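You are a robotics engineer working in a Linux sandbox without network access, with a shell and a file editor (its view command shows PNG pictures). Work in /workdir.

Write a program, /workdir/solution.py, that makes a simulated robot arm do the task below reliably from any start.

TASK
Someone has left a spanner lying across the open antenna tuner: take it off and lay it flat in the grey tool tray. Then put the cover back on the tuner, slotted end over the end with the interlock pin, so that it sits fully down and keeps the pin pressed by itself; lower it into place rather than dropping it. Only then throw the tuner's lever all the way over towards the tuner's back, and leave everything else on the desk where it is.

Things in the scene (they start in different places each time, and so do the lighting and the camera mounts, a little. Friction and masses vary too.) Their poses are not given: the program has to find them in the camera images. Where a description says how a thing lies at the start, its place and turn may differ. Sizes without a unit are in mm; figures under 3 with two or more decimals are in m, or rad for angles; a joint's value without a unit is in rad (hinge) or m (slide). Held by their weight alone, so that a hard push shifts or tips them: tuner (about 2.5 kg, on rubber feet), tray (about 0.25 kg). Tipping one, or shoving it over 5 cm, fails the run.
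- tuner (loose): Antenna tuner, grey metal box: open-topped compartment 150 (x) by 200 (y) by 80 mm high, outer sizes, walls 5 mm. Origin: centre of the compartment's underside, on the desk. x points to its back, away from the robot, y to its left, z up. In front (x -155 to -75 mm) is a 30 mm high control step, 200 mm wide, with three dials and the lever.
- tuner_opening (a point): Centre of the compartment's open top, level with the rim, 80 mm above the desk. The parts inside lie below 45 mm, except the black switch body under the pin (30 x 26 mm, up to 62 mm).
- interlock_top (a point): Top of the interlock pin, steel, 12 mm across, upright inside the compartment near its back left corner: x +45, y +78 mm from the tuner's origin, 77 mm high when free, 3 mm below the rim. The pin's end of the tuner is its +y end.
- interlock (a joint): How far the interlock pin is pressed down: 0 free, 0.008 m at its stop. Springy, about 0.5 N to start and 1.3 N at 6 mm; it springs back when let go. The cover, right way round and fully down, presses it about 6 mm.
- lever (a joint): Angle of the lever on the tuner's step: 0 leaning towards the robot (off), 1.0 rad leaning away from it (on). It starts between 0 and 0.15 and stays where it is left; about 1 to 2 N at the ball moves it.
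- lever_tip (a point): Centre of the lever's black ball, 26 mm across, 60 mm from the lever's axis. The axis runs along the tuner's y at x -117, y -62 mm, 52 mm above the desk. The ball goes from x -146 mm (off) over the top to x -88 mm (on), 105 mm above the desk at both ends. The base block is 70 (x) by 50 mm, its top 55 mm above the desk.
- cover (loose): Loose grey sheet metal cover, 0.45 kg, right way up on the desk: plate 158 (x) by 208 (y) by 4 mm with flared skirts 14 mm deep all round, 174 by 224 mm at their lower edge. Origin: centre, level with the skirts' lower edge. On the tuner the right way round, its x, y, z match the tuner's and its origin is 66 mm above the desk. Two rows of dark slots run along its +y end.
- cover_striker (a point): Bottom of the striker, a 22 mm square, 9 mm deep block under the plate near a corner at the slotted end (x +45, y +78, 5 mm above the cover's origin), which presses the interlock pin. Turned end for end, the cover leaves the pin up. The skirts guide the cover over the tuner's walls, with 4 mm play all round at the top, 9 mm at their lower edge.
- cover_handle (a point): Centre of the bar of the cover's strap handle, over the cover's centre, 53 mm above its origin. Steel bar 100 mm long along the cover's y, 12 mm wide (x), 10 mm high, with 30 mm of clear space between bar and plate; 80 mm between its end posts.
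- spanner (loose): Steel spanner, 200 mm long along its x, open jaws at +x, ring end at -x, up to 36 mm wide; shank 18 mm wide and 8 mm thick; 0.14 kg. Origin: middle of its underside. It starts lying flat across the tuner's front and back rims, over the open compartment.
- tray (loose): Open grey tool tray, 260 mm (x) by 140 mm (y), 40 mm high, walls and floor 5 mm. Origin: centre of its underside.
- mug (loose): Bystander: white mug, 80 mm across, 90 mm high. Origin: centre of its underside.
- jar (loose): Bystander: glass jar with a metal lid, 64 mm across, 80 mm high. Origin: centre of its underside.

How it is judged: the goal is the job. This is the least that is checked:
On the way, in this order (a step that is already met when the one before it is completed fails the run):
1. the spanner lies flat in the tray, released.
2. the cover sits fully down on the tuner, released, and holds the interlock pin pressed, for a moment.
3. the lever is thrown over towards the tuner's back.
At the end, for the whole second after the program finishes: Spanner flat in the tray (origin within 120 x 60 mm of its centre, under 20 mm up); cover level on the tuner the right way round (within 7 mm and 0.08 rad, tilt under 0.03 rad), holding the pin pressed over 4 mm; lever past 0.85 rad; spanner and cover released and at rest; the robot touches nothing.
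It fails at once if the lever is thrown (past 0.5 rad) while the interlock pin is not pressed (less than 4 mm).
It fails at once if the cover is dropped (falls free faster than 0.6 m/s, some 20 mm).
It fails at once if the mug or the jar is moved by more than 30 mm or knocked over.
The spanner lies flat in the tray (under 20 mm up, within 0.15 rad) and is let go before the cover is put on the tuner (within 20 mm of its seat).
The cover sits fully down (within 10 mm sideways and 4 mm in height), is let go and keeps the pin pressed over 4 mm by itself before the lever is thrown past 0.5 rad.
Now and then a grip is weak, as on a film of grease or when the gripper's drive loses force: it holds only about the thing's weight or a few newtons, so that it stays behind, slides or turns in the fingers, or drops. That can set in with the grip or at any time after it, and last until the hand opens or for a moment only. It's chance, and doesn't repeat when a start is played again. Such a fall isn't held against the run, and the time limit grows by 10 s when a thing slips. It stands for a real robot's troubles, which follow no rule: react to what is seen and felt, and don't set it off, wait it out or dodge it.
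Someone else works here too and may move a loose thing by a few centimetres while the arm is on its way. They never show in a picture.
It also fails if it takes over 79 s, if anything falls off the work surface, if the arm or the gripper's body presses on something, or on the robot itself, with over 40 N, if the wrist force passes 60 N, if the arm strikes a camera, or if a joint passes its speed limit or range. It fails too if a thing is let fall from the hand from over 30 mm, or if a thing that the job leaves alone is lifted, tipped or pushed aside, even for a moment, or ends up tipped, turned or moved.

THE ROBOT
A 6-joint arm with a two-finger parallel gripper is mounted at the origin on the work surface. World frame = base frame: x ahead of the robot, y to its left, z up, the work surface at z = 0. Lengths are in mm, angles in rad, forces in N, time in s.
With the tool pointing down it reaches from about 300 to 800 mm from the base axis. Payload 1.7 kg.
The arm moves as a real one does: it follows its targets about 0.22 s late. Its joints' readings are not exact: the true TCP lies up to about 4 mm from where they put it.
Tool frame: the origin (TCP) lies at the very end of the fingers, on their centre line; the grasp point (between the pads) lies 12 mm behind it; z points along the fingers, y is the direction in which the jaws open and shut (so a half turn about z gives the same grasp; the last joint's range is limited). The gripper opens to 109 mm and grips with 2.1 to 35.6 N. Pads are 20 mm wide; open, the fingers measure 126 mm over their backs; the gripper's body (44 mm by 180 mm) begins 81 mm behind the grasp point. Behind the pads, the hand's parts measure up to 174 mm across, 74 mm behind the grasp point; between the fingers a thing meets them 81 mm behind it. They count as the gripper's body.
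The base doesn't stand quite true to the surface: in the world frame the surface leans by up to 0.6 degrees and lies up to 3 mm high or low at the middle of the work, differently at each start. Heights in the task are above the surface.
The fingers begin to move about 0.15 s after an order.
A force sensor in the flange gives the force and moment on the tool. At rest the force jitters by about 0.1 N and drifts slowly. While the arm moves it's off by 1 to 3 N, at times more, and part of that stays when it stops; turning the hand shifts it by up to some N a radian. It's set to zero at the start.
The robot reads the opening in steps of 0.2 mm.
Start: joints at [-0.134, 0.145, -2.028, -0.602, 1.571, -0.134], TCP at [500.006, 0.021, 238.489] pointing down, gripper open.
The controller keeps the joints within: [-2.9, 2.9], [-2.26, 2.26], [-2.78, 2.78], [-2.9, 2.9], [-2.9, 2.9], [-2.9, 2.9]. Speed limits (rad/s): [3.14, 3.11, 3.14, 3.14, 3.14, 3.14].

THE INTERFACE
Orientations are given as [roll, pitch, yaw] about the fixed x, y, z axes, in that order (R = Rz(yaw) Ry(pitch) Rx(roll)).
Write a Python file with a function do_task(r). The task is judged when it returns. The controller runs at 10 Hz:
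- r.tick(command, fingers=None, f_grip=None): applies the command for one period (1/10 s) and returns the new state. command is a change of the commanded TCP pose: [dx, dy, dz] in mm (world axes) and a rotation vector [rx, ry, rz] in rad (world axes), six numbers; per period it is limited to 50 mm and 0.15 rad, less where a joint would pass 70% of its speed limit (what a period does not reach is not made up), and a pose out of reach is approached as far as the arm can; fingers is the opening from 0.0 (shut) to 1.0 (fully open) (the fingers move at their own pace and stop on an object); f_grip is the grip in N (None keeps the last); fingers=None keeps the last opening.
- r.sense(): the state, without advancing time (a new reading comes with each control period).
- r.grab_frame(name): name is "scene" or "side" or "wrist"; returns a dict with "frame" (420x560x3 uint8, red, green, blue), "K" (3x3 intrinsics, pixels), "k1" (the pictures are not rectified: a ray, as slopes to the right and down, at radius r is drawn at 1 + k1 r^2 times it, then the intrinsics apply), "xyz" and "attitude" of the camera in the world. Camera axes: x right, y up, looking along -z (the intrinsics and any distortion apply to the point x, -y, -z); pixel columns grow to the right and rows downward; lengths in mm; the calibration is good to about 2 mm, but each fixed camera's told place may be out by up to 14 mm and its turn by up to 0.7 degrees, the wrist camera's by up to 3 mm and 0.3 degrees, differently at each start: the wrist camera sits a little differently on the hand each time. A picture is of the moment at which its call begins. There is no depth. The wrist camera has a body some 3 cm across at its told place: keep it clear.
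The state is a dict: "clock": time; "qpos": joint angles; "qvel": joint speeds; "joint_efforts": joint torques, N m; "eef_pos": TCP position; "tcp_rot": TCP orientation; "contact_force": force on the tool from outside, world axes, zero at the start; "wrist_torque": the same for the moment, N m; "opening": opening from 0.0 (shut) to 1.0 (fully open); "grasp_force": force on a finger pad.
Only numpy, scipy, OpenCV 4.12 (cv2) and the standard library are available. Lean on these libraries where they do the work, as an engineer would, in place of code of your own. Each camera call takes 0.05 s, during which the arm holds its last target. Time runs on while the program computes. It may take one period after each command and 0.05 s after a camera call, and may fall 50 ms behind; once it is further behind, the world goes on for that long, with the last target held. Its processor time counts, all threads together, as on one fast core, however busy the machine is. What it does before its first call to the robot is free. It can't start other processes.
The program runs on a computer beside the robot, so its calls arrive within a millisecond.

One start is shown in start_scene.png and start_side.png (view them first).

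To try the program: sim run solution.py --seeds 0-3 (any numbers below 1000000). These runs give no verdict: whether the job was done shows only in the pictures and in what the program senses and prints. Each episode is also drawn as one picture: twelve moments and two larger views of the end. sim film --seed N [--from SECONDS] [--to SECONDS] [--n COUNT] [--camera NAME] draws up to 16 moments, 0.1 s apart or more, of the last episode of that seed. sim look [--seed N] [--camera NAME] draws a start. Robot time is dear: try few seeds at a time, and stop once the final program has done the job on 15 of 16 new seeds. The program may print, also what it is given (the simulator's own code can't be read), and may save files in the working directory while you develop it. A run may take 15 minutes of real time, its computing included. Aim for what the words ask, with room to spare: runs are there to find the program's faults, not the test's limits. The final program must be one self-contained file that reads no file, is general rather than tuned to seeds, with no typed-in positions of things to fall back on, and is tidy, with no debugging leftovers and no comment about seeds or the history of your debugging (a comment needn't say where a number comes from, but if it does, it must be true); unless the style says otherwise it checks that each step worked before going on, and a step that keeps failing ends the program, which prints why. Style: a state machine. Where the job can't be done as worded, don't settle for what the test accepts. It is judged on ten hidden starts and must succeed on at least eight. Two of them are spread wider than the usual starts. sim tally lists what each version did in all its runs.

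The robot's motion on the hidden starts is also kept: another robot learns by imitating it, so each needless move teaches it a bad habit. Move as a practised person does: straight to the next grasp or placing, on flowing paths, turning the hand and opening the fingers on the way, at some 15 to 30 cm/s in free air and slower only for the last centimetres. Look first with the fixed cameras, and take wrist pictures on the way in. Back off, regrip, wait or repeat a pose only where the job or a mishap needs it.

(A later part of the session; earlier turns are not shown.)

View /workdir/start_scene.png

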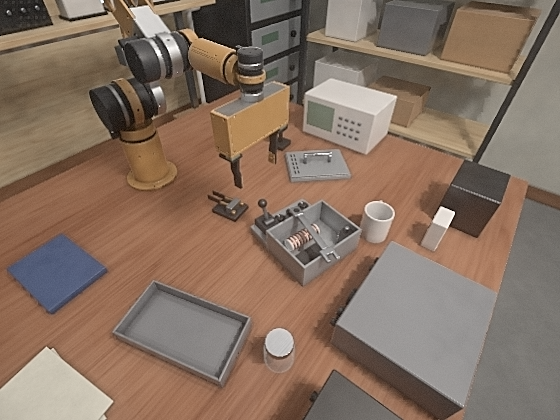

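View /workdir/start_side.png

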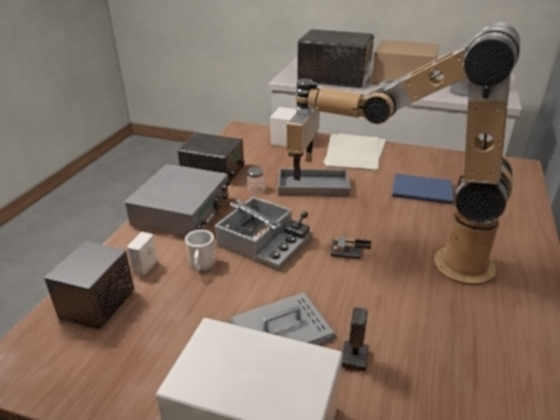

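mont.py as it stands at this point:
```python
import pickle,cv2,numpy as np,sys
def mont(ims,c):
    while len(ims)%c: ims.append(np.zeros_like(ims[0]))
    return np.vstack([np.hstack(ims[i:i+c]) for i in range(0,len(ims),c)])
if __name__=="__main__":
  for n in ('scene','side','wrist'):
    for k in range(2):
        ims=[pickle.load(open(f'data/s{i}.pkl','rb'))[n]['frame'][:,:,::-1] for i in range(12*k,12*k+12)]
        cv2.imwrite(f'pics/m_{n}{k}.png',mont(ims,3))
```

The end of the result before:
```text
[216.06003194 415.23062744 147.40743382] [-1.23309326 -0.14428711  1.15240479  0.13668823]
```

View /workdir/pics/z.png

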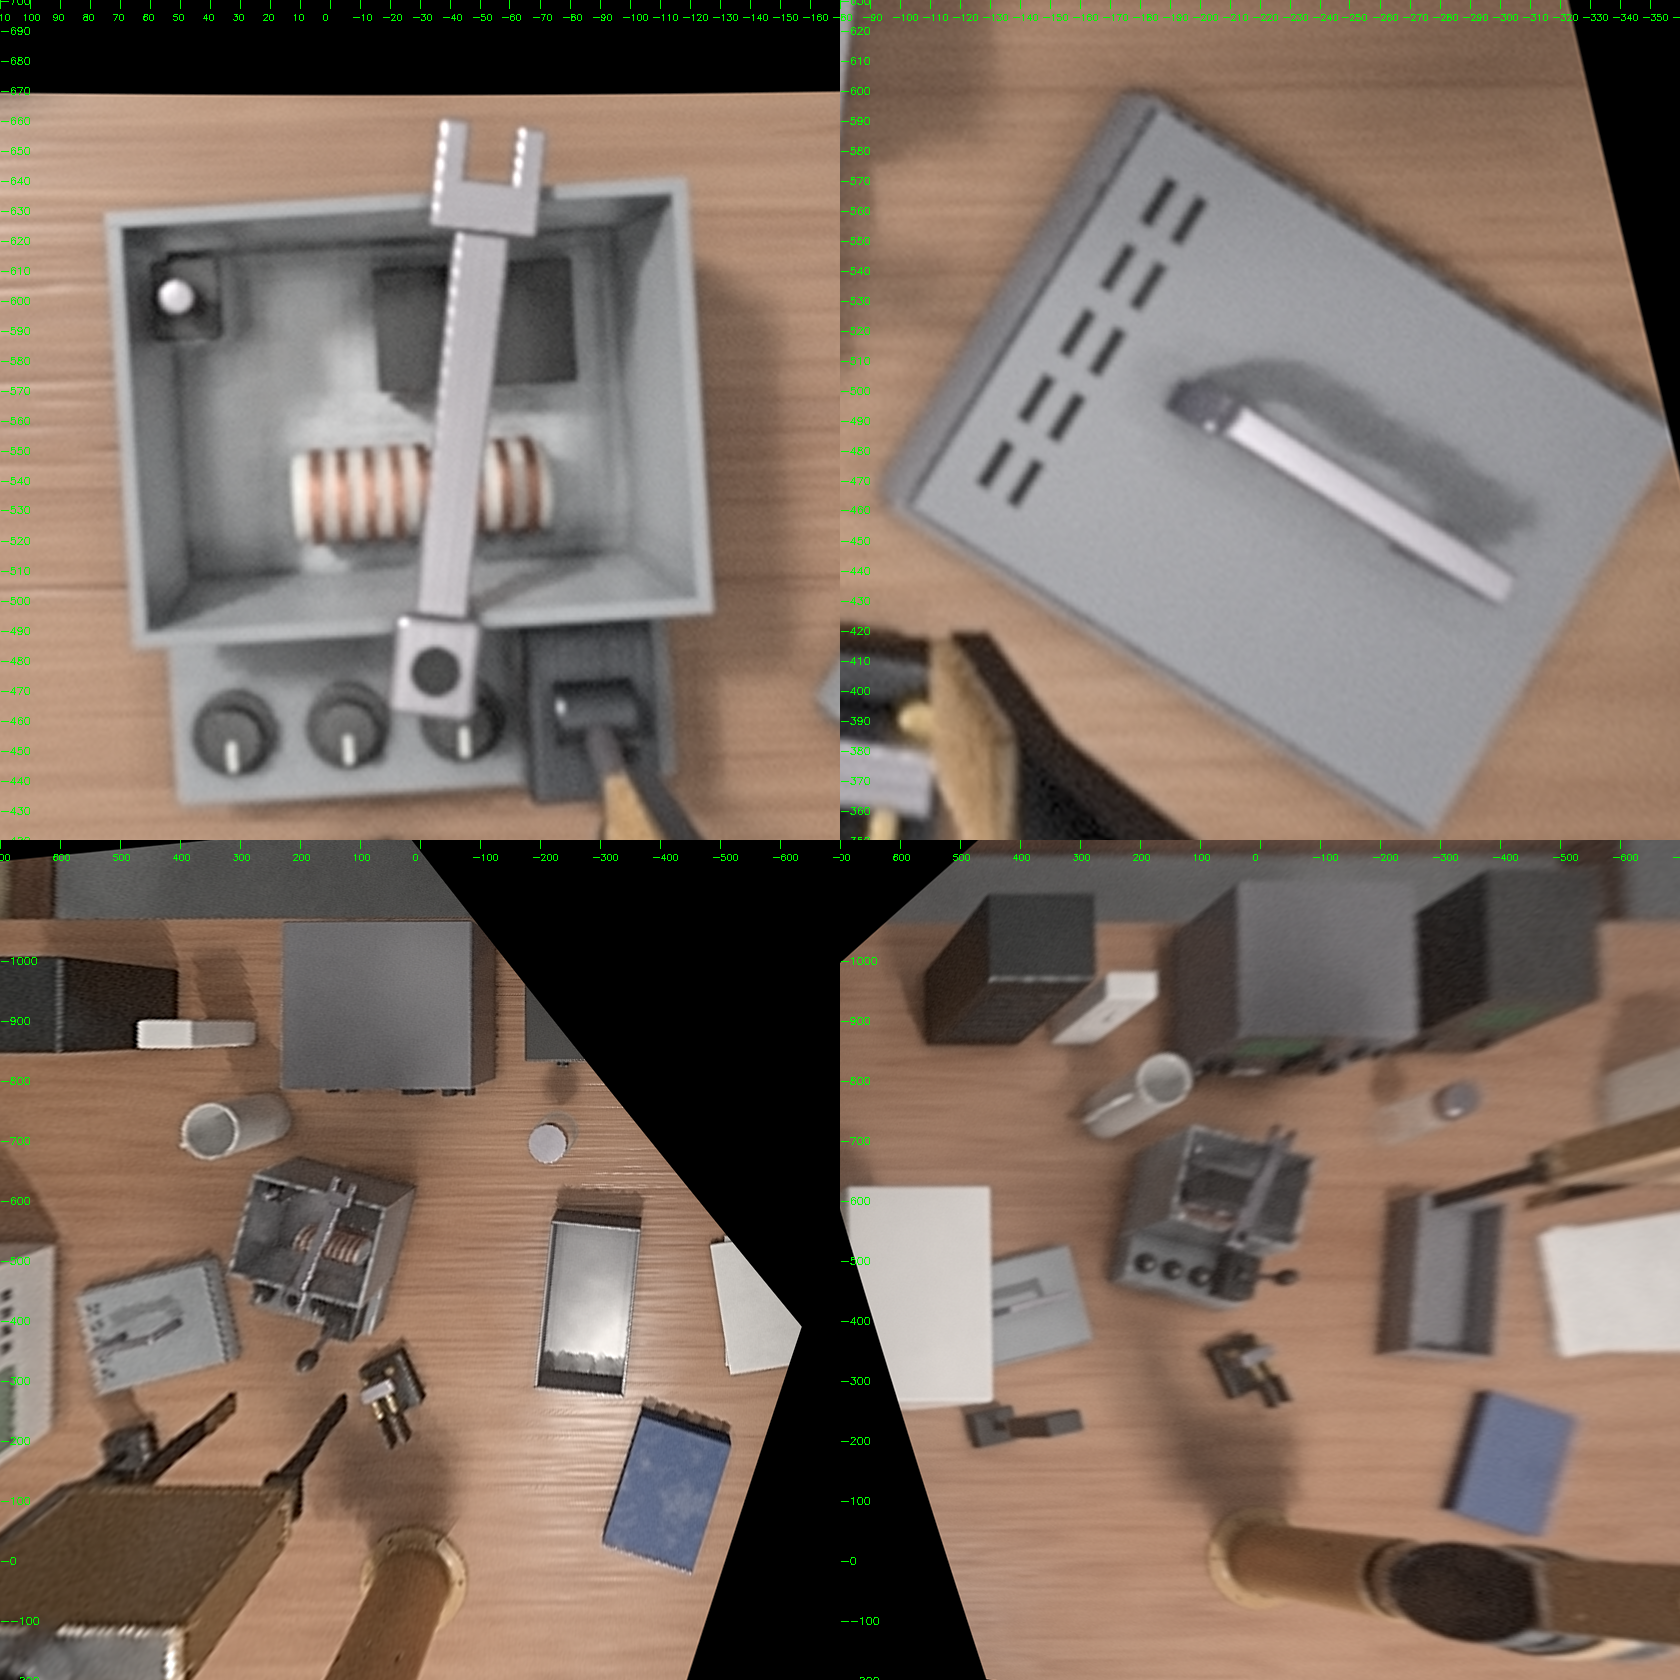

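```bash
cd /workdir; cat > p_vision.py <<'E'
"""Clear the spanner off the antenna tuner, refit the cover and throw the lever.

The things are found by matching edge models to the fixed cameras' pictures, and
are tracked with the wrist camera while the hand approaches. The hand moves by
overlapping smooth strokes. A state machine (class Job) runs and checks each step.

Units: mm, rad, N, s. A pose is [x, y, z, roll, pitch, yaw].
"""
from collections import Counter, namedtuple

import cv2
import numpy as np
from scipy import fft, ndimage
from scipy.spatial.transform import Rotation

cv2.setNumThreads(1)

Z, ROLL, PITCH, YAW = 2, 3, 4, 5
MAX_GAP = 109.0


# ------------------------------------------------------------------ geometry

def wrap(angle, period=2 * np.pi):
    return (angle + period / 2) % period - period / 2


def rotation(pose):
    return Rotation.from_euler("xyz", pose[3:]).as_matrix()


def to_world(pose, points):
    return np.asarray(points, float) @ rotation(pose).T + pose[:3]


def to_local(pose, points):
    return (np.asarray(points, float) - pose[:3]) @ rotation(pose)


def level_pose(xyz, yaw):
    return np.array([*xyz, 0.0, 0.0, yaw])


def compose(parent, child):
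    turn = Rotation.from_matrix(rotation(parent) @ rotation(child))
    return np.r_[to_world(parent, child[:3]), turn.as_euler("xyz")]


def relative(parent, pose):
    turn = Rotation.from_matrix(rotation(parent).T @ rotation(pose))
    return np.r_[to_local(parent, pose[:3]), turn.as_euler("xyz")]


def tilt(pose):
    return np.arccos(min(1.0, abs(rotation(pose)[2, 2])))


def apart(a, b):
    """Horizontal distance between two poses or points."""
    return np.hypot(a[0] - b[0], a[1] - b[1])


# -------------------------------------------------------------------- models

def outline(corners, z, step=6.0, dark=False, closed=True):
    """Edge samples along an anticlockwise polygon: point, tangent, 'dark inside' flag."""
    corners = np.array([(x, y, z) for x, y in corners], float)
    ends = np.roll(corners, -1, axis=0)
    rows = []
    for a, b in list(zip(corners, ends))[:None if closed else -1]:
        length = np.linalg.norm(b - a)
        count = max(1, round(length / step))
        rows += [[*(a + (b - a) * (i + 0.5) / count), *(b - a) / length, dark] for i in range(count)]
    return np.array(rows)


def rectangle(x, y, z, size_x, size_y, **options):
    signs = ((-1, -1), (1, -1), (1, 1), (-1, 1))
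    return outline([(x + i * size_x / 2, y + j * size_y / 2) for i, j in signs], z, **options)


def dark_disc(x, y, z, radius):
    angles = np.linspace(0, 2 * np.pi, 12, endpoint=False)
    return outline(zip(x + radius * np.cos(angles), y + radius * np.sin(angles)), z, step=20, dark=True)


def box(x, y, z_low, z_high, size_x, size_y):
    return [(x - size_x / 2, y - size_y / 2, z_low), (x + size_x / 2, y + size_y / 2, z_high)]


def walls(size_x, size_y, height):
    return ([box(s * (size_x - 5) / 2, 0, 0, height, 5, size_y) for s in (-1, 1)]
            + [box(0, s * (size_y - 5) / 2, 0, height, size_x, 5) for s in (-1, 1)])


# edges: samples as made by outline(); solids: boxes that hide what is behind them;
# top: height of the face that is searched for; face: size of its grey area.
Model = namedtuple("Model", "edges solids top face")

TUNER = Model(
    np.vstack([rectangle(0, 0, 80, 150, 200), rectangle(0, 0, 80, 140, 190),
               outline([(-75, 100), (-155, 100), (-155, -100), (-75, -100)], 30, closed=False),
               rectangle(-40, 0, 0, 230, 200, step=12)]),
    np.array(walls(150, 200, 80) + [box(-115, 0, 0, 30, 80, 200), box(-117, -62, 30, 55, 70, 50)]),
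    80, (150, 200))

TRAY = Model(
    np.vstack([rectangle(0, 0, 40, 260, 140), rectangle(0, 0, 40, 250, 130),
               rectangle(0, 0, 5, 250, 130, step=12), rectangle(0, 0, 0, 260, 140, step=12)]),
    np.array(walls(260, 140, 40) + [box(0, 0, 0, 5, 260, 140)]),
    40, (260, 140))

SLOTS = [(x, y) for x in (-50, -25, 0, 25, 50) for y in (72, 84)]
COVER = Model(
    np.vstack([rectangle(0, 0, 18, 158, 208), rectangle(0, 0, 0.5, 173, 223, step=8),
               rectangle(0, 0, 58, 12, 100)]
              + [rectangle(x, y, 18, 18, 5, dark=True) for x, y in SLOTS]),
    np.array([box(0, 0, 0, 18, 158, 208), box(0, 0, 48, 58, 12, 100),
              box(0, -45, 18, 48, 12, 10), box(0, 45, 18, 48, 12, 10)]),
    18, (158, 208))

SPANNER_SIDE = [(-100, 14), (-68, 14), (-68, 9), (61, 9), (61, 18), (100, 18), (100, 9), (79, 9)]
SPANNER = Model(
    np.vstack([outline([(x, -y) for x, y in SPANNER_SIDE] + SPANNER_SIDE[::-1], 8, step=4),
               dark_disc(-85, 0, 8, 8.5)]),
    np.array([box(0, 0, 0, 8, 140, 18), box(-84, 0, 0, 8, 32, 28), box(70, 0, 0, 8, 18, 36)]),
    8, (160, 18))


def hand_solids(gap):
    """Boxes around the fingers, the gripper's body and the wrist, in the tool frame."""
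    fingers = [box(0, s * (gap + width - 3) / 2, -95, tip, 24, width)
               for s in (-1, 1) for tip, width in ((2, 14), (-30, 28))]
    return np.array(fingers + [box(0, 0, -220, -86, 46, 184), box(0, 0, -340, -220, 80, 80)])


# -------------------------------------------------------------------- vision

EDGE_CONTRAST = 0.035   # relative brightness step per pixel that counts as half an edge
LEVEL = (30, 30, 4, 0.006, 0.006, 0.3)   # how far a fit may stray: a thing standing level
TUMBLED = (30, 30, 30, 0.3, 0.3, 0.3)    # and a thing that may lie any way

# support: share of the visible model edges found in the picture; seen: share visible.
Fit = namedtuple("Fit", "pose support seen")


class View:
    """One picture with its calibration."""

    def __init__(self, shot, state, shift=0.0):
        self.pose = np.r_[np.asarray(shot["xyz"]) + shift, shot["attitude"]]
        self.axes = rotation(self.pose) * [1, -1, -1]
        self.K, self.k1 = np.asarray(shot["K"]), float(shot["k1"])
        self.blockers = [(np.r_[state["eef_pos"], state["tcp_rot"]],
                          hand_solids(state["opening"] * MAX_GAP))]
        rgb = cv2.GaussianBlur(shot["frame"].astype(np.float32), (0, 0), 0.7)
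        self.colour = cv2.transform(rgb, np.array([[0.3, 0.5, 0.2], [0.8, 0, -0.8]]))   # light, redness
        self.contrast = self.colour / (cv2.blur(self.colour[..., 0], (31, 31))[..., None] + 20)

    def project(self, points):
        ray = (points - self.pose[:3]) @ self.axes
        slope = np.clip(ray[..., :2] / np.maximum(ray[..., 2:], 1.0), -2, 2)
        slope *= 1 + self.k1 * (slope[..., :1] ** 2 + slope[..., 1:] ** 2)
        return slope * self.K.diagonal()[:2] + self.K[:2, 2]

    def in_frame(self, pixels):
        height, width = self.colour.shape[:2]
        u, v = pixels[..., 0], pixels[..., 1]
        return (u > 3) & (v > 3) & (u < width - 4) & (v < height - 4)

    def visible(self, points, blockers=()):
        """Which points are in the picture and hidden neither by the hand nor by (pose, solids)."""
        clear = self.in_frame(self.project(points))
        for pose, solids in [*self.blockers, *blockers]:
            local = to_local(pose, np.vstack([self.pose[:3], points]))
            ray = local[0] - local[1:] + 1e-9
            ray /= np.linalg.norm(ray, axis=1, keepdims=True)
            low = (solids[:, None, 0] + 0.2 - local[1:]) / ray
            high = (solids[:, None, 1] - 0.2 - local[1:]) / ray
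            enter, leave = np.minimum(low, high).max(2), np.maximum(low, high).min(2)
            clear &= ~(leave > np.maximum(enter, 0)).any(0)
        return clear


def sample(image, pixels):
    return cv2.remap(image, pixels.astype(np.float32), None, cv2.INTER_LINEAR,
                     borderMode=cv2.BORDER_REPLICATE)


def match_scores(view, model, poses, half_size, cell):
    """Score each of the poses (all at one place) for every shift within +-half_size.

    The picture is rectified to the plane of the model's top face, where its edge directions
    and greyness are correlated with the model's. Returns scores[pose, i, j] and the shifts.
    """
    centre = poses[0][:3] + [0, 0, model.top]
    reach = np.ceil(np.broadcast_to(half_size, 2) / cell).astype(int)
    edges = model.edges[model.edges[:, Z] == model.top]
    margin = int(np.linalg.norm(edges[:, :2], axis=1).max() / cell) + 3
    shape = [fft.next_fast_len(2 * (n + margin) + 1, real=True) for n in reach]
    grid = np.zeros((*shape, 3)) + centre
    grid[..., :2] += (np.moveaxis(np.indices(shape), 0, -1) - reach - margin) * cell
    pixels = view.project(grid)

    pixel_size = np.linalg.norm(centre - view.pose[:3]) / view.K[0, 0]
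    flat = sample(cv2.GaussianBlur(view.contrast, (0, 0), 0.4 * cell / pixel_size), pixels)
    slope = cv2.Sobel(flat, -1, 0, 1) + 1j * cv2.Sobel(flat, -1, 1, 0)
    direction = (slope[..., 0] ** 2 + slope[..., 1] ** 2) * (max(1.0, pixel_size / cell) / 8) ** 2
    direction /= abs(direction) + EDGE_CONTRAST ** 2
    light, redness = cv2.split(sample(view.colour, pixels))
    grey = np.exp(-np.square(np.square(redness / (0.2 * light + 4))))
    layers = np.array([direction.real, direction.imag, grey - 0.7]) * view.in_frame(pixels)
    spectrum = fft.rfft2(layers.astype(np.float32))

    def cells(pose, points):
        ray = to_world(pose, points) - view.pose[:3]
        hit = view.pose[:2] + ray[:, :2] * (centre[Z] - view.pose[Z]) / ray[:, 2:]
        return np.clip((hit - centre[:2]) / cell + margin, 0, 2 * margin)

    face = rectangle(0, 0, model.top, *model.face, step=12)[:, :3]
    face = np.vstack([face * (k, k, 1) for k in (0.4, 0.7, 0.9)])
    points = np.vstack([edges[:, :3], edges[:, :3] + edges[:, 3:6], face])
    scores = []
    for pose in poses:
        at, ahead, inside = np.split(cells(pose, points), [len(edges), 2 * len(edges)])
        across = -np.exp(2j * np.angle((ahead - at) @ [1, 1j])) / len(at)
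        template = np.zeros((3, *shape), np.float32)
        for layer, where, value in zip(template, (at, at, inside), (across.real, across.imag, 0.5 / len(face))):
            np.add.at(layer, tuple(np.rint(where).astype(int).T), value)
        score = fft.irfft2((spectrum * fft.rfft2(template).conj()).sum(0), shape)
        scores.append(score[:2 * reach[0] + 1, :2 * reach[1] + 1])
    return np.array(scores), (np.moveaxis(np.indices(2 * reach + 1), 0, -1) - reach) * cell


def best_matches(scores, shifts, poses, count=1):
    """The best (score, pose) pairs, each from a different peak."""
    scores, found = scores.copy(), []
    for _ in range(count):
        k, i, j = np.unravel_index(scores.argmax(), scores.shape)
        found.append((scores[k, i, j], poses[k] + np.r_[shifts[i, j], 0, 0, 0, 0]))
        scores[max(k - 2, 0):k + 3, max(i - 3, 0):i + 4, max(j - 3, 0):j + 4] = -np.inf
    return found


def turned(pose, angles):
    return [pose + [0, 0, 0, 0, 0, angle] for angle in angles]


def find_edges(view, model, pose, blockers, reach):
    """Look across each visible model edge for edges in the picture.

    Returns their offsets in pixels, their strengths (0 to 1), and how far each model edge
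    moves in the picture with each coordinate of the pose.
    """
    edges = model.edges[view.visible(to_world(pose, model.edges[:, :3]), [(pose, model.solids), *blockers])]
    if not len(edges):
        return np.zeros((0, 2 * reach + 1)), np.zeros((0, 2 * reach + 1)), np.zeros((0, 6))
    points = edges[:, :3]
    at = view.project(to_world(pose, points))
    along = view.project(to_world(pose, points + edges[:, 3:6])) - at
    along /= np.linalg.norm(along, axis=1, keepdims=True) + 1e-9
    outward = along[:, ::-1] * [-1, 1]
    jacobian = np.column_stack([((view.project(to_world(pose + step, points)) - at) * outward).sum(1)
                                for step in np.eye(6) * 1e-3]) * 1e3

    steps = np.arange(-reach - 2, reach + 3.0)
    line = at[:, None] + steps[:, None] * outward[:, None]
    before, middle, after = (sample(view.contrast, line + k * along[:, None]) for k in (-1, 0, 1))
    across = np.gradient((before + middle + after) / 3, axis=1)[:, 1:-1]
    size = np.linalg.norm(across, axis=2)
    askew = np.linalg.norm(after - before, axis=2)[:, 2:-2] / 2
    left, peak, right = size[:, :-2], size[:, 1:-1], size[:, 2:]
    valid = (peak > left) & (peak >= right) & (askew < 0.6 * peak)
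    valid &= (edges[:, 6:] == 0) | (across[:, 1:-1, 0] > 0)
    offsets = steps[2:-2] + valid * (right - left) / (2 * np.maximum(2 * peak - left - right, 1e-6))
    return offsets, valid * peak ** 2 / (peak ** 2 + EDGE_CONTRAST ** 2), jacobian


def refine(views, model, guess, freedom=LEVEL, blockers=()):
    """Fit the model's edges to those in the views, starting from a nearby pose."""
    pose, stiffness = np.array(guess, float), np.diag(1 / np.square(freedom))
    for reach, spreads in ((7, (3.5, 2.5, 2.5, 1.8, 1.8, 1.3)), (4, (1.5, 1.2, 1.0, 0.8, 0.8))):
        found = [find_edges(view, model, pose, blockers, reach) for view in views]
        offsets, strengths, jacobian = (np.vstack(part) for part in zip(*found))
        if len(offsets) < 12:
            return Fit(pose, 0.0, 0.0)
        change = np.zeros(6)
        for spread in spreads:
            miss = offsets - (jacobian @ change)[:, None]
            belief = strengths * np.exp(-0.5 * (miss / spread) ** 2)
            total = belief.sum(1) + 1e-9
            weighted = jacobian.T * (0.3 * total / (total + 0.3))
            change = np.linalg.solve(weighted @ jacobian + stiffness,
                                     weighted @ ((belief * offsets).sum(1) / total) + stiffness @ (guess - pose))
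        pose += change
    support = (strengths * (abs(miss) < 1.2)).max(1).mean()
    return Fit(pose, support, len(offsets) / len(model.edges) / len(views))


def locate(view, model, guess, span=60.0, swing=0.3, freedom=LEVEL, blockers=()):
    """Find a thing within span (mm) and swing (rad) of the guess."""
    poses = turned(guess, np.linspace(-swing, swing, 2 * round(swing / 0.05) + 1))
    matches = best_matches(*match_scores(view, model, poses, span, 3.0), poses, 2)
    fits = [refine([view], model, pose, freedom, blockers) for _, pose in matches]
    return max(fits, key=lambda fit: fit.support * min(fit.seen, 0.4))


def survey(views, model, yaws, taken=()):
    """Find a thing on the desk anywhere in the arm's reach, away from the poses already taken.

    The pose is the first view's; the others vote, with slack for their calibration.
    """
    poses = turned(level_pose((480, 0, 0), 0), yaws)
    scores, shifts = match_scores(views[0], model, poses, (300, 560), 5.0)
    for view in views[1:]:
        scores += 0.7 * ndimage.maximum_filter(match_scores(view, model, poses, (300, 560), 5.0)[0], (1, 11, 11))
    places = shifts + poses[0][:2]
    scores[:, abs(np.linalg.norm(places, axis=2) - 550) > 270] = -np.inf
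    for other in taken:
        scores[:, np.linalg.norm(places - other[:2], axis=2) < 140] = -np.inf
    fits = [(score, refine(views[:1], model, pose)) for score, pose in best_matches(scores, shifts, poses, 4)]
    return max(fits, key=lambda pair: pair[0] + pair[1].support)[1]


def slot_evidence(view, cover):
    """How much darker the slots are than the plate around them, at the +y end less the -y end."""
    evidence = 0.0
    for end in (1, -1):
        slots = np.array([(x, end * y, COVER.top) for x, y in SLOTS], float)
        beside = slots + [(0, end * (11 if y > 78 else -11), 0) for _, y in SLOTS]
        points = to_world(cover, np.vstack([slots, beside]))
        seen = view.visible(points, [(cover, COVER.solids)]).reshape(2, -1).all(0)
        if seen.sum() >= 3:
            dark, plate = sample(view.colour, view.project(points).reshape(2, -1, 2))[:, seen, 0]
            evidence += end * (np.median(1 - dark / (plate + 1)) - 0.12)
    return evidence
E
cat > dev.py <<'E'
import pickle,cv2,numpy as np,time
from mont import mont
np.set_printoptions(precision=3,suppress=True,linewidth=170)
def draw(S,im,v,m,p,c=(0,255,0),k=1):
    P=S.to_world(p,m.edges[:,:3]); P=P[v.visible(P,[(p,m.solids)])]
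    for u in v.project(P): cv2.circle(im,tuple(np.rint((u+.5)*k-.5).astype(int).tolist()),0 if k==1 else 1,c,-1)
F=lambda f:"[%6.1f %6.1f %5.1f %6.3f %6.3f %6.3f] %.2f %.2f"%(*f.pose,f.support,f.seen)
E
cat > t1.py <<'E'
from dev import *
import p_vision as S
from p_vision import *
ims=[];ws=[];avs=[];avc=[]
for i in range(24):
    d=pickle.load(open(f'data/s{i}.pkl','rb')); t=time.process_time()
    sc,sd,w=[View(d[n],d['state']) for n in('scene','side','wrist')]
    tu=survey([sc,sd],TUNER,np.arange(-1,1.01,.08))
    tr=survey([sc,sd],TRAY,np.arange(0,np.pi,.08),[tu.pose])
    co=survey([sc,sd],COVER,np.arange(0,np.pi*2,.08),[tu.pose,tr.pose])
    t1=time.process_time()
    tw=locate(w,TUNER,tu.pose,40,.1); t2=time.process_time()
    sp=locate(w,SPANNER,compose(tw.pose,level_pose((0,0,80),0)),(30,80),.7); t3=time.process_time()
    cs=locate(sd,COVER,co.pose,50,.1)
    print(i,'%.2f %.3f %.3f'%(t1-t,t2-t1,t3-t2),'tu',F(tu),'tw',F(tw),'\n   tr',F(tr),'co',F(co),'%.2f %.2f'%(slot_evidence(sc,co.pose),slot_evidence(sd,cs.pose)),'\n   sp',F(sp),relative(tw.pose,sp.pose))
    im=d['scene']['frame'][:,:,::-1].copy()
    for m,f in((TUNER,tu),(TRAY,tr),(COVER,co)): draw(S,im,sc,m,f.pose)
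    ims.append(im[120:,20:420]); im=d['wrist']['frame'][:,:,::-1].copy(); draw(S,im,w,TUNER,tw.pose);draw(S,im,w,SPANNER,sp.pose,(0,0,255)); ws.append(im[:280])
    a=np.arange(-120,120.01,.25); X,Y=np.meshgrid(a,a)
    avs.append(sample(w.colour,w.project(to_world(sp.pose,np.dstack([X,Y,X*0+8]))))[...,0])
    if co.pose[1]<0: avc.append(sample(sc.colour,sc.project(to_world(co.pose,np.dstack([X,Y,X*0+18]))))[...,0])
cv2.imwrite('pics/a.png',mont(ims,4));cv2.imwrite('pics/b.png',mont(ws,3))
im=cv2.cvtColor(np.hstack([np.mean(avs,0),np.mean(avc,0)]).astype(np.uint8),8)
for m,o in((SPANNER,0),(COVER,961)):
    for e in m.edges[m.edges[:,2]==m.top]: cv2.circle(im,(int(e[0]*4+480+o),int(e[1]*4+480)),1,(0,0,255),-1)
cv2.imwrite('pics/z.png',im)
E
export OMP_NUM_THREADS=1 OPENBLAS_NUM_THREADS=1; python3 t1.py
```

View /workdir/pics/a.png

View /workdir/pics/z.png

```text
0 0.40 0.012 0.014 tu [ 592.3   -8.2   6.7  0.002  0.004 -0.068] 0.69 0.86 tw [ 599.5  -10.5   3.0  0.002 -0.002 -0.053] 0.75 0.56 
   tr [ 530.9  272.0   7.6 -0.006 -0.005  3.098] 0.84 0.82 co [ 502.4 -292.5   7.3 -0.004 -0.000  4.144] 0.67 0.94 0.44 0.09 
   sp [ 603.7  -41.5  81.0  0.002 -0.002 -0.259] 0.84 0.64 [  6.088 -30.573  78.01   -0.     -0.001  -0.206]
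1 0.35 0.011 0.014 tu [ 628.3   94.0  -3.5 -0.002  0.000  0.269] 0.71 0.86 tw [ 622.0   98.7  -0.4 -0.002  0.002  0.283] 0.79 0.54 
   tr [ 565.9 -302.3  -4.7  0.001  0.001  3.104] 0.71 0.83 co [ 433.9  401.0   3.4 -0.004  0.002  4.679] 0.70 0.86 0.24 0.20 
   sp [ 626.0   82.4  76.3 -0.002  0.002  0.236] 0.80 0.64 [ -0.871 -16.91   76.688  -0.001   0.     -0.047]
2 0.34 0.011 0.013 tu [ 586.3   85.1   0.2 -0.001  0.000 -0.235] 0.76 0.85 tw [ 588.7   77.0  -1.1 -0.002 -0.005 -0.235] 0.73 0.68 
   tr [ 540.5  353.8   1.4  0.005 -0.000  0.114] 0.84 0.82 co [ 394.8 -353.5  -4.1 -0.001  0.001  4.691] 0.64 0.94 0.46 0.09 
   sp [ 592.3   76.9  81.2 -0.003 -0.005 -0.462] 0.72 0.77 [ 3.916  0.634 82.326 -0.002  0.001 -0.227]
3 0.35 0.011 0.014 tu [ 562.2  -26.5  -6.1 -0.003 -0.006  0.061] 0.73 0.86 tw [ 562.7  -27.0  -1.8 -0.003 -0.012  0.061] 0.78 0.75 
   tr [ 561.3  280.2  -1.7 -0.004 -0.001  0.381] 0.87 0.81 co [ 441.7 -338.6  -3.5 -0.002 -0.004  5.688] 0.76 0.92 0.58 0.06 
   sp [ 560.0  -44.2  78.2 -0.003 -0.012 -0.104] 0.80 0.87 [ -2.789 -17.25   79.924  -0.002   0.     -0.165]
4 0.34 0.012 0.014 tu [ 577.6  114.9   6.8 -0.001  0.003 -0.245] 0.76 0.85 tw [ 588.1  111.3   0.2 -0.002  0.001 -0.237] 0.58 0.76 
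   tr [ 449.6 -286.8   4.3 -0.001 -0.007  3.047] 0.71 0.82 co [ 404.8  419.7   6.9  0.003  0.003  0.244] 0.57 0.82 0.10 0.00 
   sp [ 586.5   89.9  81.3 -0.003  0.001 -0.399] 0.71 0.86 [  3.476 -21.337  81.034  -0.001   0.001  -0.161]
5 0.37 0.011 0.015 tu [ 646.2   21.1  -1.6 -0.002  0.001 -0.122] 0.72 0.86 tw [ 649.5   24.1  -2.5 -0.003 -0.004 -0.121] 0.71 0.48 
   tr [ 546.3  346.6  -0.4 -0.000  0.001  0.278] 0.89 0.81 co [ 472.6 -236.3   5.3 -0.000 -0.001  5.718] 0.75 0.92 0.44 0.10 
   sp [ 642.4    3.9  76.7 -0.003 -0.004 -0.351] 0.74 0.51 [ -4.266 -21.176  79.124  -0.001   0.001  -0.23 ]
6 0.36 0.012 0.014 tu [ 611.5  -27.3   0.4 -0.001  0.001 -0.065] 0.77 0.86 tw [ 612.5  -33.3   3.2 -0.000  0.001 -0.062] 0.74 0.55 
   tr [ 593.8  380.6   0.3  0.004  0.000  0.237] 0.85 0.81 co [ 442.3 -327.0   5.7 -0.003 -0.000  5.784] 0.80 0.92 0.39 0.05 
   sp [ 619.5  -37.7  80.8 -0.000  0.001 -0.144] 0.80 0.59 [ 7.207 -4.065 77.57   0.    -0.    -0.082]
7 0.35 0.011 0.014 tu [ 625.3  128.2   0.5  0.001  0.002 -0.160] 0.73 0.85 tw [ 630.4  121.1   2.8  0.005 -0.006 -0.151] 0.68 0.55 
   tr [ 561.3 -317.8  -0.1  0.002 -0.001  0.037] 0.78 0.83 co [ 439.8  410.6   4.3 -0.002  0.005  4.270] 0.56 0.86 0.10 0.19 
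   sp [ 630.6  133.8  80.2  0.004 -0.006  0.010] 0.72 0.62 [-1.224 12.863 77.38  -0.     0.001  0.161]
8 0.35 0.012 0.015 tu [ 602.9 -135.5  -6.1 -0.005 -0.003  0.281] 0.72 0.86 tw [ 591.5 -131.7   0.2 -0.008 -0.004  0.299] 0.71 0.63 
   tr [ 613.6 -397.4  -5.0 -0.003  0.002  3.092] 0.77 0.64 co [ 556.8  268.7  -1.7  0.002  0.001  3.206] 0.56 0.86 0.22 0.10 
   sp [ 601.3 -158.8  78.3 -0.007 -0.004  0.128] 0.89 0.74 [  1.779 -29.44   77.863   0.001   0.002  -0.171]
9 0.35 0.011 0.014 tu [ 664.8   12.2  -1.7 -0.001  0.000  0.167] 0.71 0.86 tw [ 674.8    4.8  -0.5 -0.002 -0.002  0.179] 0.73 0.43 
   tr [ 376.1  426.9   1.6 -0.001  0.002  0.231] 0.88 0.71 co [ 478.5 -308.4   4.4 -0.006  0.001  3.500] 0.72 0.86 0.61 0.09 
   sp [ 676.3   20.7  79.2 -0.002 -0.002  0.390] 0.82 0.38 [ 4.542 15.254 79.786  0.    -0.     0.21 ]
10 0.37 0.012 0.015 tu [ 650.1  -27.5   0.8  0.002  0.000 -0.220] 0.74 0.86 tw [ 646.4  -36.0  -1.1  0.002  0.000 -0.196] 0.78 0.50 
   tr [ 473.7 -304.7   0.1 -0.002  0.000  0.344] 0.74 0.83 co [ 484.4  341.3   5.8  0.003 -0.003  1.581] 0.66 0.84 0.04 0.17 
   sp [ 640.8  -71.9  76.4  0.002  0.000 -0.026] 0.68 0.51 [  1.483 -36.206  77.498   0.      0.      0.17 ]
11 0.37 0.012 0.015 tu [ 572.4   35.0  -2.4 -0.004 -0.003 -0.275] 0.69 0.85 tw [ 578.5   42.7  -4.3 -0.006 -0.009 -0.270] 0.75 0.74 
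   tr [ 388.3 -298.3  -3.8  0.001 -0.001  0.234] 0.67 0.83 co [ 469.8  404.4   0.7 -0.001  0.001  0.115] 0.65 0.81 0.17 -0.01 
   sp [ 579.2   58.7  74.9 -0.006 -0.009 -0.451] 0.72 0.83 [-2.859 15.111 79.278 -0.002  0.001 -0.181]
12 0.37 0.010 0.014 tu [ 614.6   49.5  -5.8 -0.001 -0.004 -0.202] 0.70 0.85 tw [ 610.2   49.5   3.4 -0.001 -0.011 -0.181] 0.76 0.55 
   tr [ 575.4 -378.1  -6.9  0.000  0.003  3.101] 0.83 0.76 co [ 438.7  342.9  -2.8 -0.001  0.003  1.886] 0.60 0.86 0.23 0.18 
   sp [ 603.4   19.8  83.4 -0.001 -0.011 -0.374] 0.78 0.65 [ -0.442 -30.516  80.027  -0.002   0.     -0.194]
13 0.35 0.011 0.014 tu [ 590.5   34.8  -0.5 -0.002 -0.003 -0.139] 0.74 0.85 tw [ 595.2   32.1   1.2 -0.004 -0.006 -0.133] 0.71 0.57 
   tr [ 378.8 -345.8  -4.4  0.002  0.002  3.066] 0.77 0.82 co [ 403.8  362.8   2.1  0.003  0.001  0.726] 0.70 0.90 0.08 0.20 
   sp [ 593.4   49.0  80.4 -0.004 -0.006 -0.387] 0.66 0.73 [-3.604 16.238 79.279 -0.002  0.001 -0.254]
14 0.37 0.011 0.014 tu [ 575.9 -105.0   0.9 -0.000 -0.003  0.224] 0.75 0.86 tw [ 583.0 -114.3   1.0 -0.003 -0.008  0.230] 0.80 0.65 
   tr [ 459.0 -348.6  -2.0  0.000 -0.002  0.011] 0.83 0.83 co [ 523.4  292.1   1.6  0.001 -0.000  1.588] 0.61 0.84 0.20 0.20 
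   sp [ 587.0 -123.8  78.6 -0.002 -0.008  0.336] 0.73 0.73 [  2.366 -10.398  77.558   0.002   0.      0.106]
15 0.36 0.011 0.014 tu [ 599.8  -92.0  -3.6  0.000 -0.002 -0.277] 0.67 0.85 tw [ 600.4  -86.5  -3.7  0.002 -0.004 -0.264] 0.55 0.61 
   tr [ 429.7 -360.4  -8.1 -0.001 -0.007  0.306] 0.78 0.83 co [ 576.1  367.1  -0.7  0.002 -0.001  3.603] 0.55 0.93 0.00 0.13 
   sp [ 594.5 -121.3  79.7  0.003 -0.004 -0.335] 0.68 0.78 [  3.69  -34.894  83.463   0.001  -0.     -0.072]
16 0.37 0.011 0.013 tu [ 638.7   63.0  -3.0 -0.001 -0.003 -0.091] 0.68 0.86 tw [ 629.9   57.7   3.1 -0.002 -0.006 -0.078] 0.69 0.51 
   tr [ 405.9 -351.2  -4.2 -0.001 -0.003  0.386] 0.76 0.83 co [ 512.4  343.9   0.4  0.000 -0.000  5.849] 0.60 0.82 0.22 0.18 
   sp [ 628.9   14.5  83.6 -0.002 -0.006  0.100] 0.82 0.55 [  2.871 -43.339  80.347   0.001  -0.      0.177]
17 0.36 0.011 0.014 tu [ 572.8  -61.8  -0.3 -0.001 -0.000 -0.072] 0.72 0.85 tw [ 572.4  -66.6   1.8 -0.001 -0.004 -0.071] 0.76 0.70 
   tr [ 554.8 -367.6  -3.8 -0.002  0.004  2.776] 0.81 0.77 co [ 517.1  224.5   2.7 -0.001  0.002  4.828] 0.77 0.86 0.28 0.15 
   sp [ 569.5  -85.4  83.3 -0.000 -0.004 -0.011] 0.78 0.79 [ -1.178 -19.073  81.457   0.      0.      0.06 ]
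18 0.38 0.012 0.014 tu [ 582.4  -16.2  -4.7 -0.001 -0.005 -0.261] 0.76 0.85 tw [ 574.8  -21.7   3.5 -0.002 -0.011 -0.240] 0.65 0.68 
   tr [ 507.7 -285.0  -7.6  0.002  0.006  2.773] 0.63 0.82 co [ 558.2  377.6   2.5  0.000 -0.001  1.409] 0.57 0.83 0.19 0.17 
   sp [ 578.9  -31.3  83.0 -0.001 -0.011 -0.198] 0.70 0.75 [ 7.092 -8.487 79.38   0.001  0.     0.042]
19 0.37 0.012 0.014 tu [ 605.4  -40.9   1.0  0.001 -0.001 -0.257] 0.73 0.85 tw [ 617.2  -45.7  -0.9  0.001 -0.010 -0.256] 0.71 0.56 
   tr [ 370.0 -325.9  -2.8  0.002 -0.002  0.103] 0.78 0.83 co [ 478.5  269.5   2.0  0.000  0.000  0.081] 0.61 0.82 0.12 0.14 
   sp [ 616.0  -44.1  78.0  0.001 -0.010 -0.234] 0.79 0.60 [-0.692  1.302 78.971  0.    -0.     0.022]
20 0.38 0.011 0.014 tu [ 623.8  -43.2  -0.5 -0.002 -0.003 -0.043] 0.77 0.86 tw [ 623.2  -38.7   2.0 -0.004 -0.008 -0.028] 0.72 0.54 
   tr [ 563.2  315.8  -2.8  0.001  0.003  2.794] 0.79 0.82 co [ 453.6 -304.0   4.7 -0.003  0.003  3.055] 0.66 0.92 0.39 0.07 
   sp [ 625.1  -38.1  79.1 -0.003 -0.008  0.217] 0.83 0.57 [ 2.579  0.33  77.038  0.002 -0.001  0.245]
21 0.36 0.011 0.014 tu [ 615.2  135.1   3.9  0.002  0.001  0.051] 0.70 0.86 tw [ 620.5  132.2   0.1  0.000 -0.002  0.058] 0.71 0.54 
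   tr [ 348.6 -241.3   6.3  0.002  0.004  0.335] 0.72 0.83 co [ 401.8  439.6   4.4 -0.002  0.002  4.823] 0.60 0.86 0.15 0.25 
   sp [ 620.1  142.1  77.5 -0.001 -0.002  0.125] 0.78 0.66 [ 0.344  9.869 77.397 -0.001  0.     0.067]
22 0.35 0.011 0.014 tu [ 626.3    2.4  -2.3 -0.001 -0.001  0.092] 0.72 0.86 tw [ 635.9   -2.4  -2.1 -0.003 -0.005  0.105] 0.73 0.50 
   tr [ 436.9 -339.7  -3.3 -0.004  0.001  0.235] 0.67 0.83 co [ 449.2  294.9   2.6 -0.000  0.000  2.423] 0.71 0.85 0.29 0.16 
   sp [ 634.4   18.5  77.2 -0.003 -0.005  0.287] 0.72 0.54 [ 1.069 20.659 79.383  0.001 -0.001  0.182]
23 0.36 0.011 0.014 tu [ 601.6  -77.6   1.3 -0.001 -0.003 -0.235] 0.73 0.85 tw [ 608.4  -83.6   5.8 -0.003 -0.009 -0.219] 0.70 0.57 
   tr [ 412.8 -289.6   0.9  0.000  0.002  3.050] 0.82 0.88 co [ 464.0  340.3   0.2 -0.002  0.001  2.496] 0.65 0.86 0.22 0.13 
   sp [ 613.5  -74.0  83.4 -0.003 -0.009 -0.360] 0.73 0.61 [ 3.559 10.153 77.564 -0.001  0.    -0.141]
```

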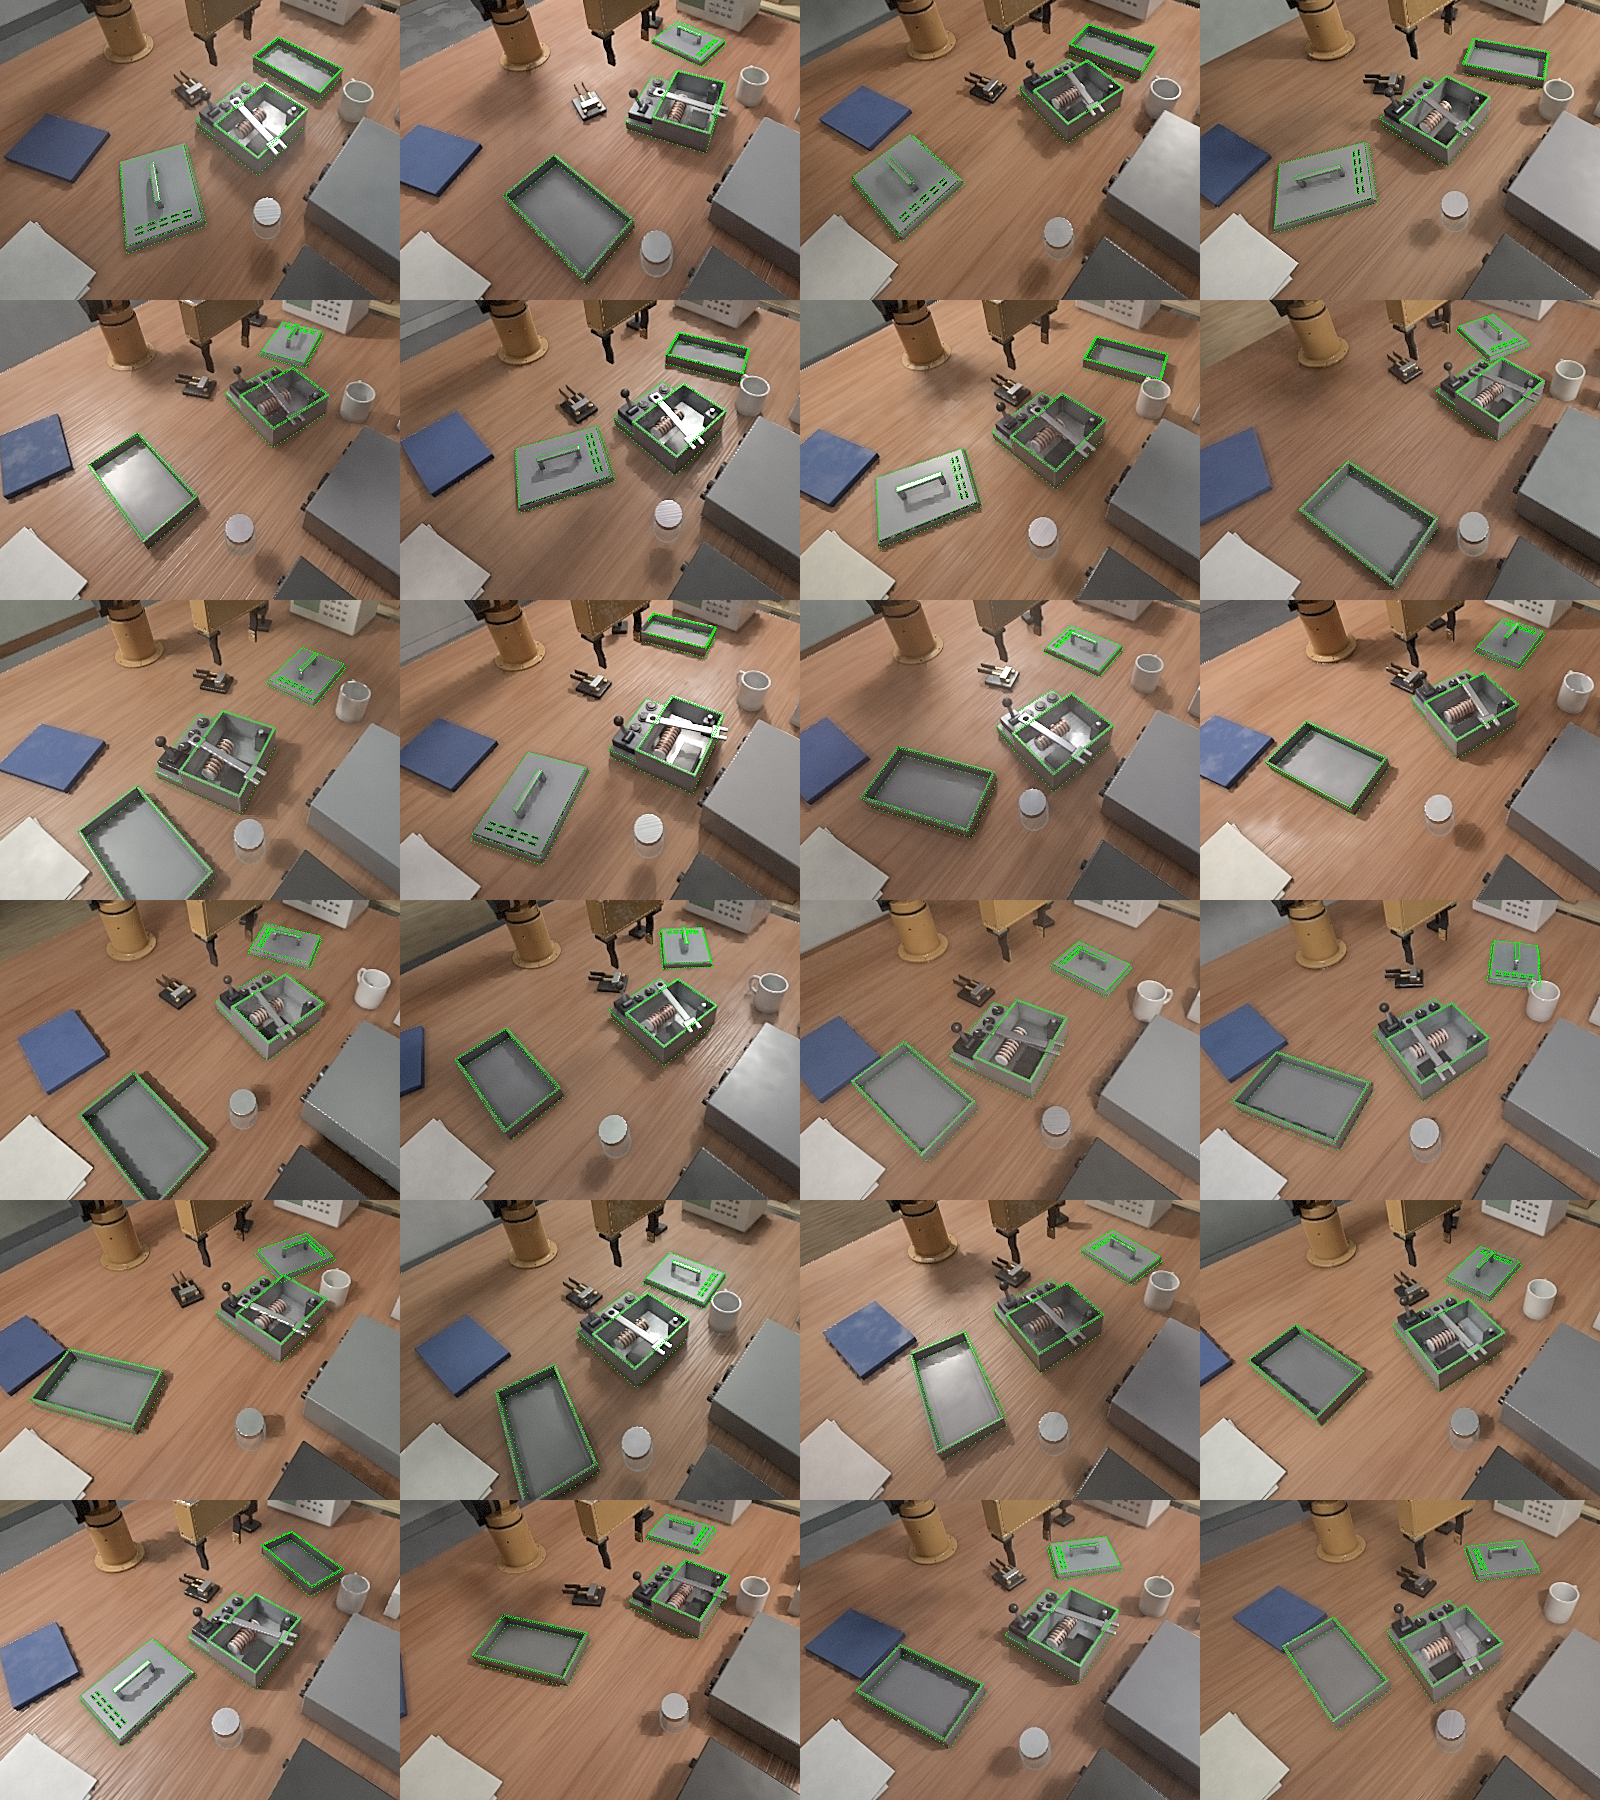

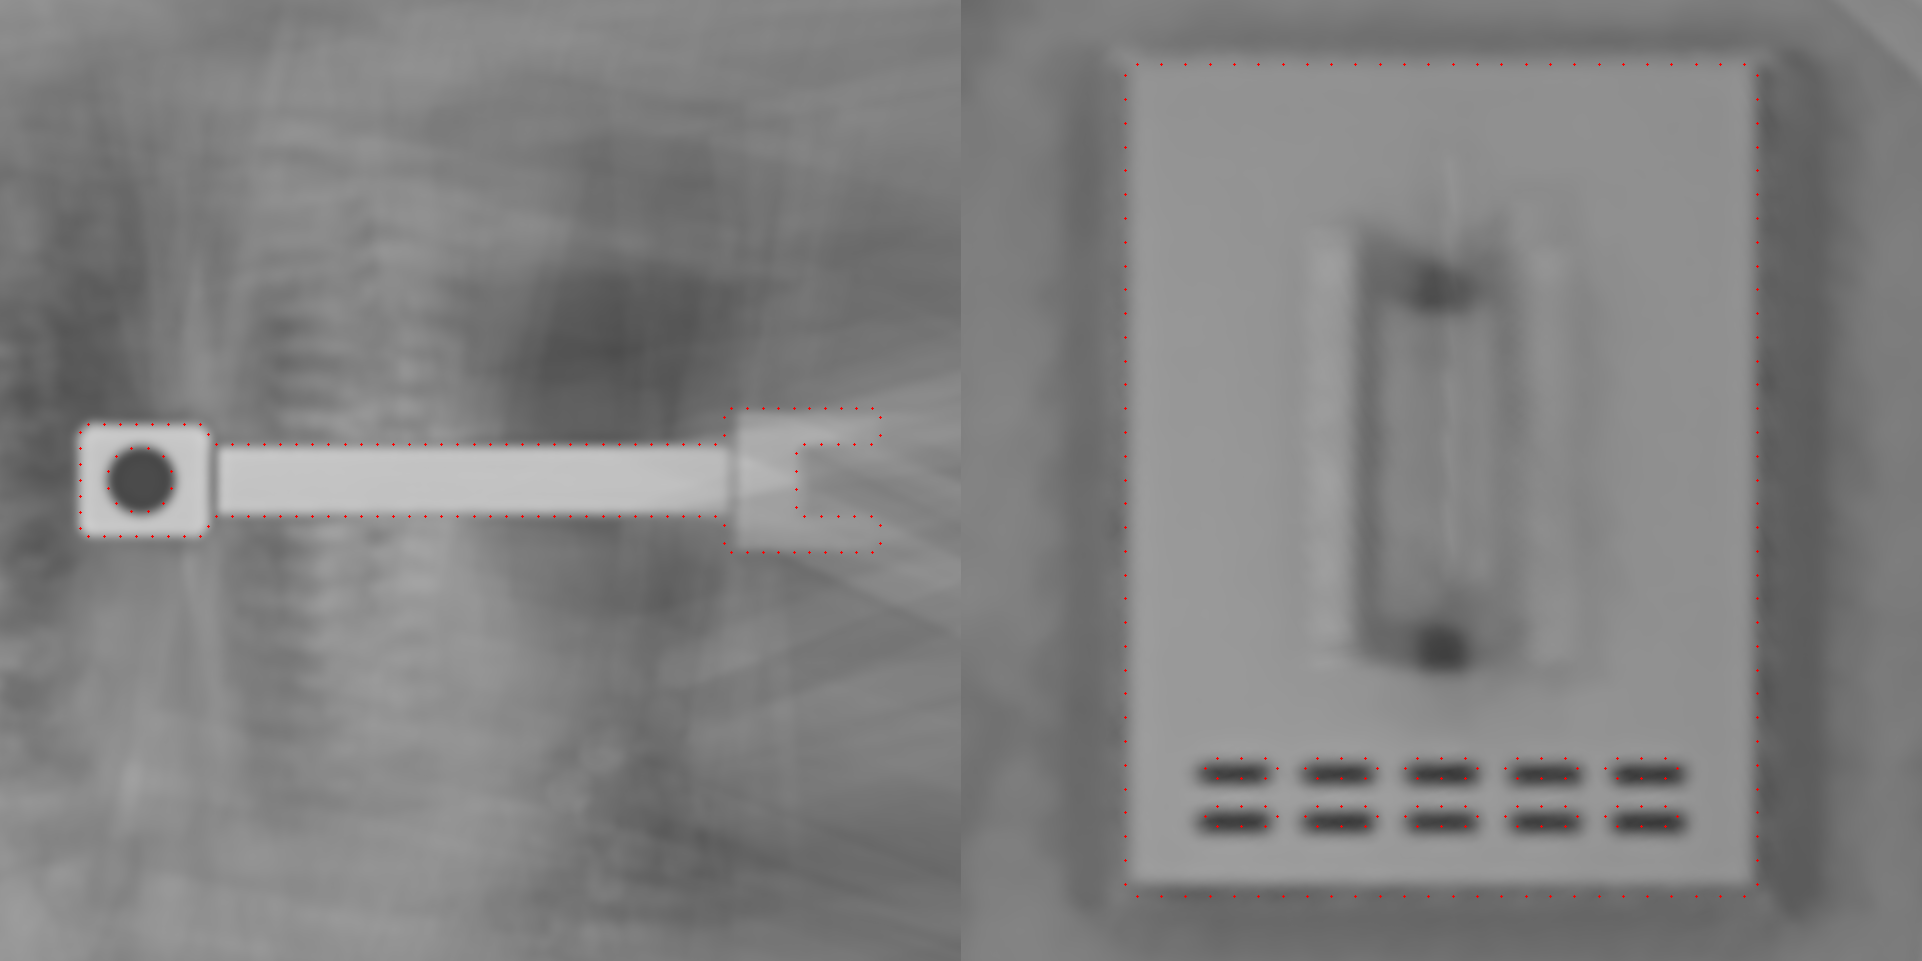

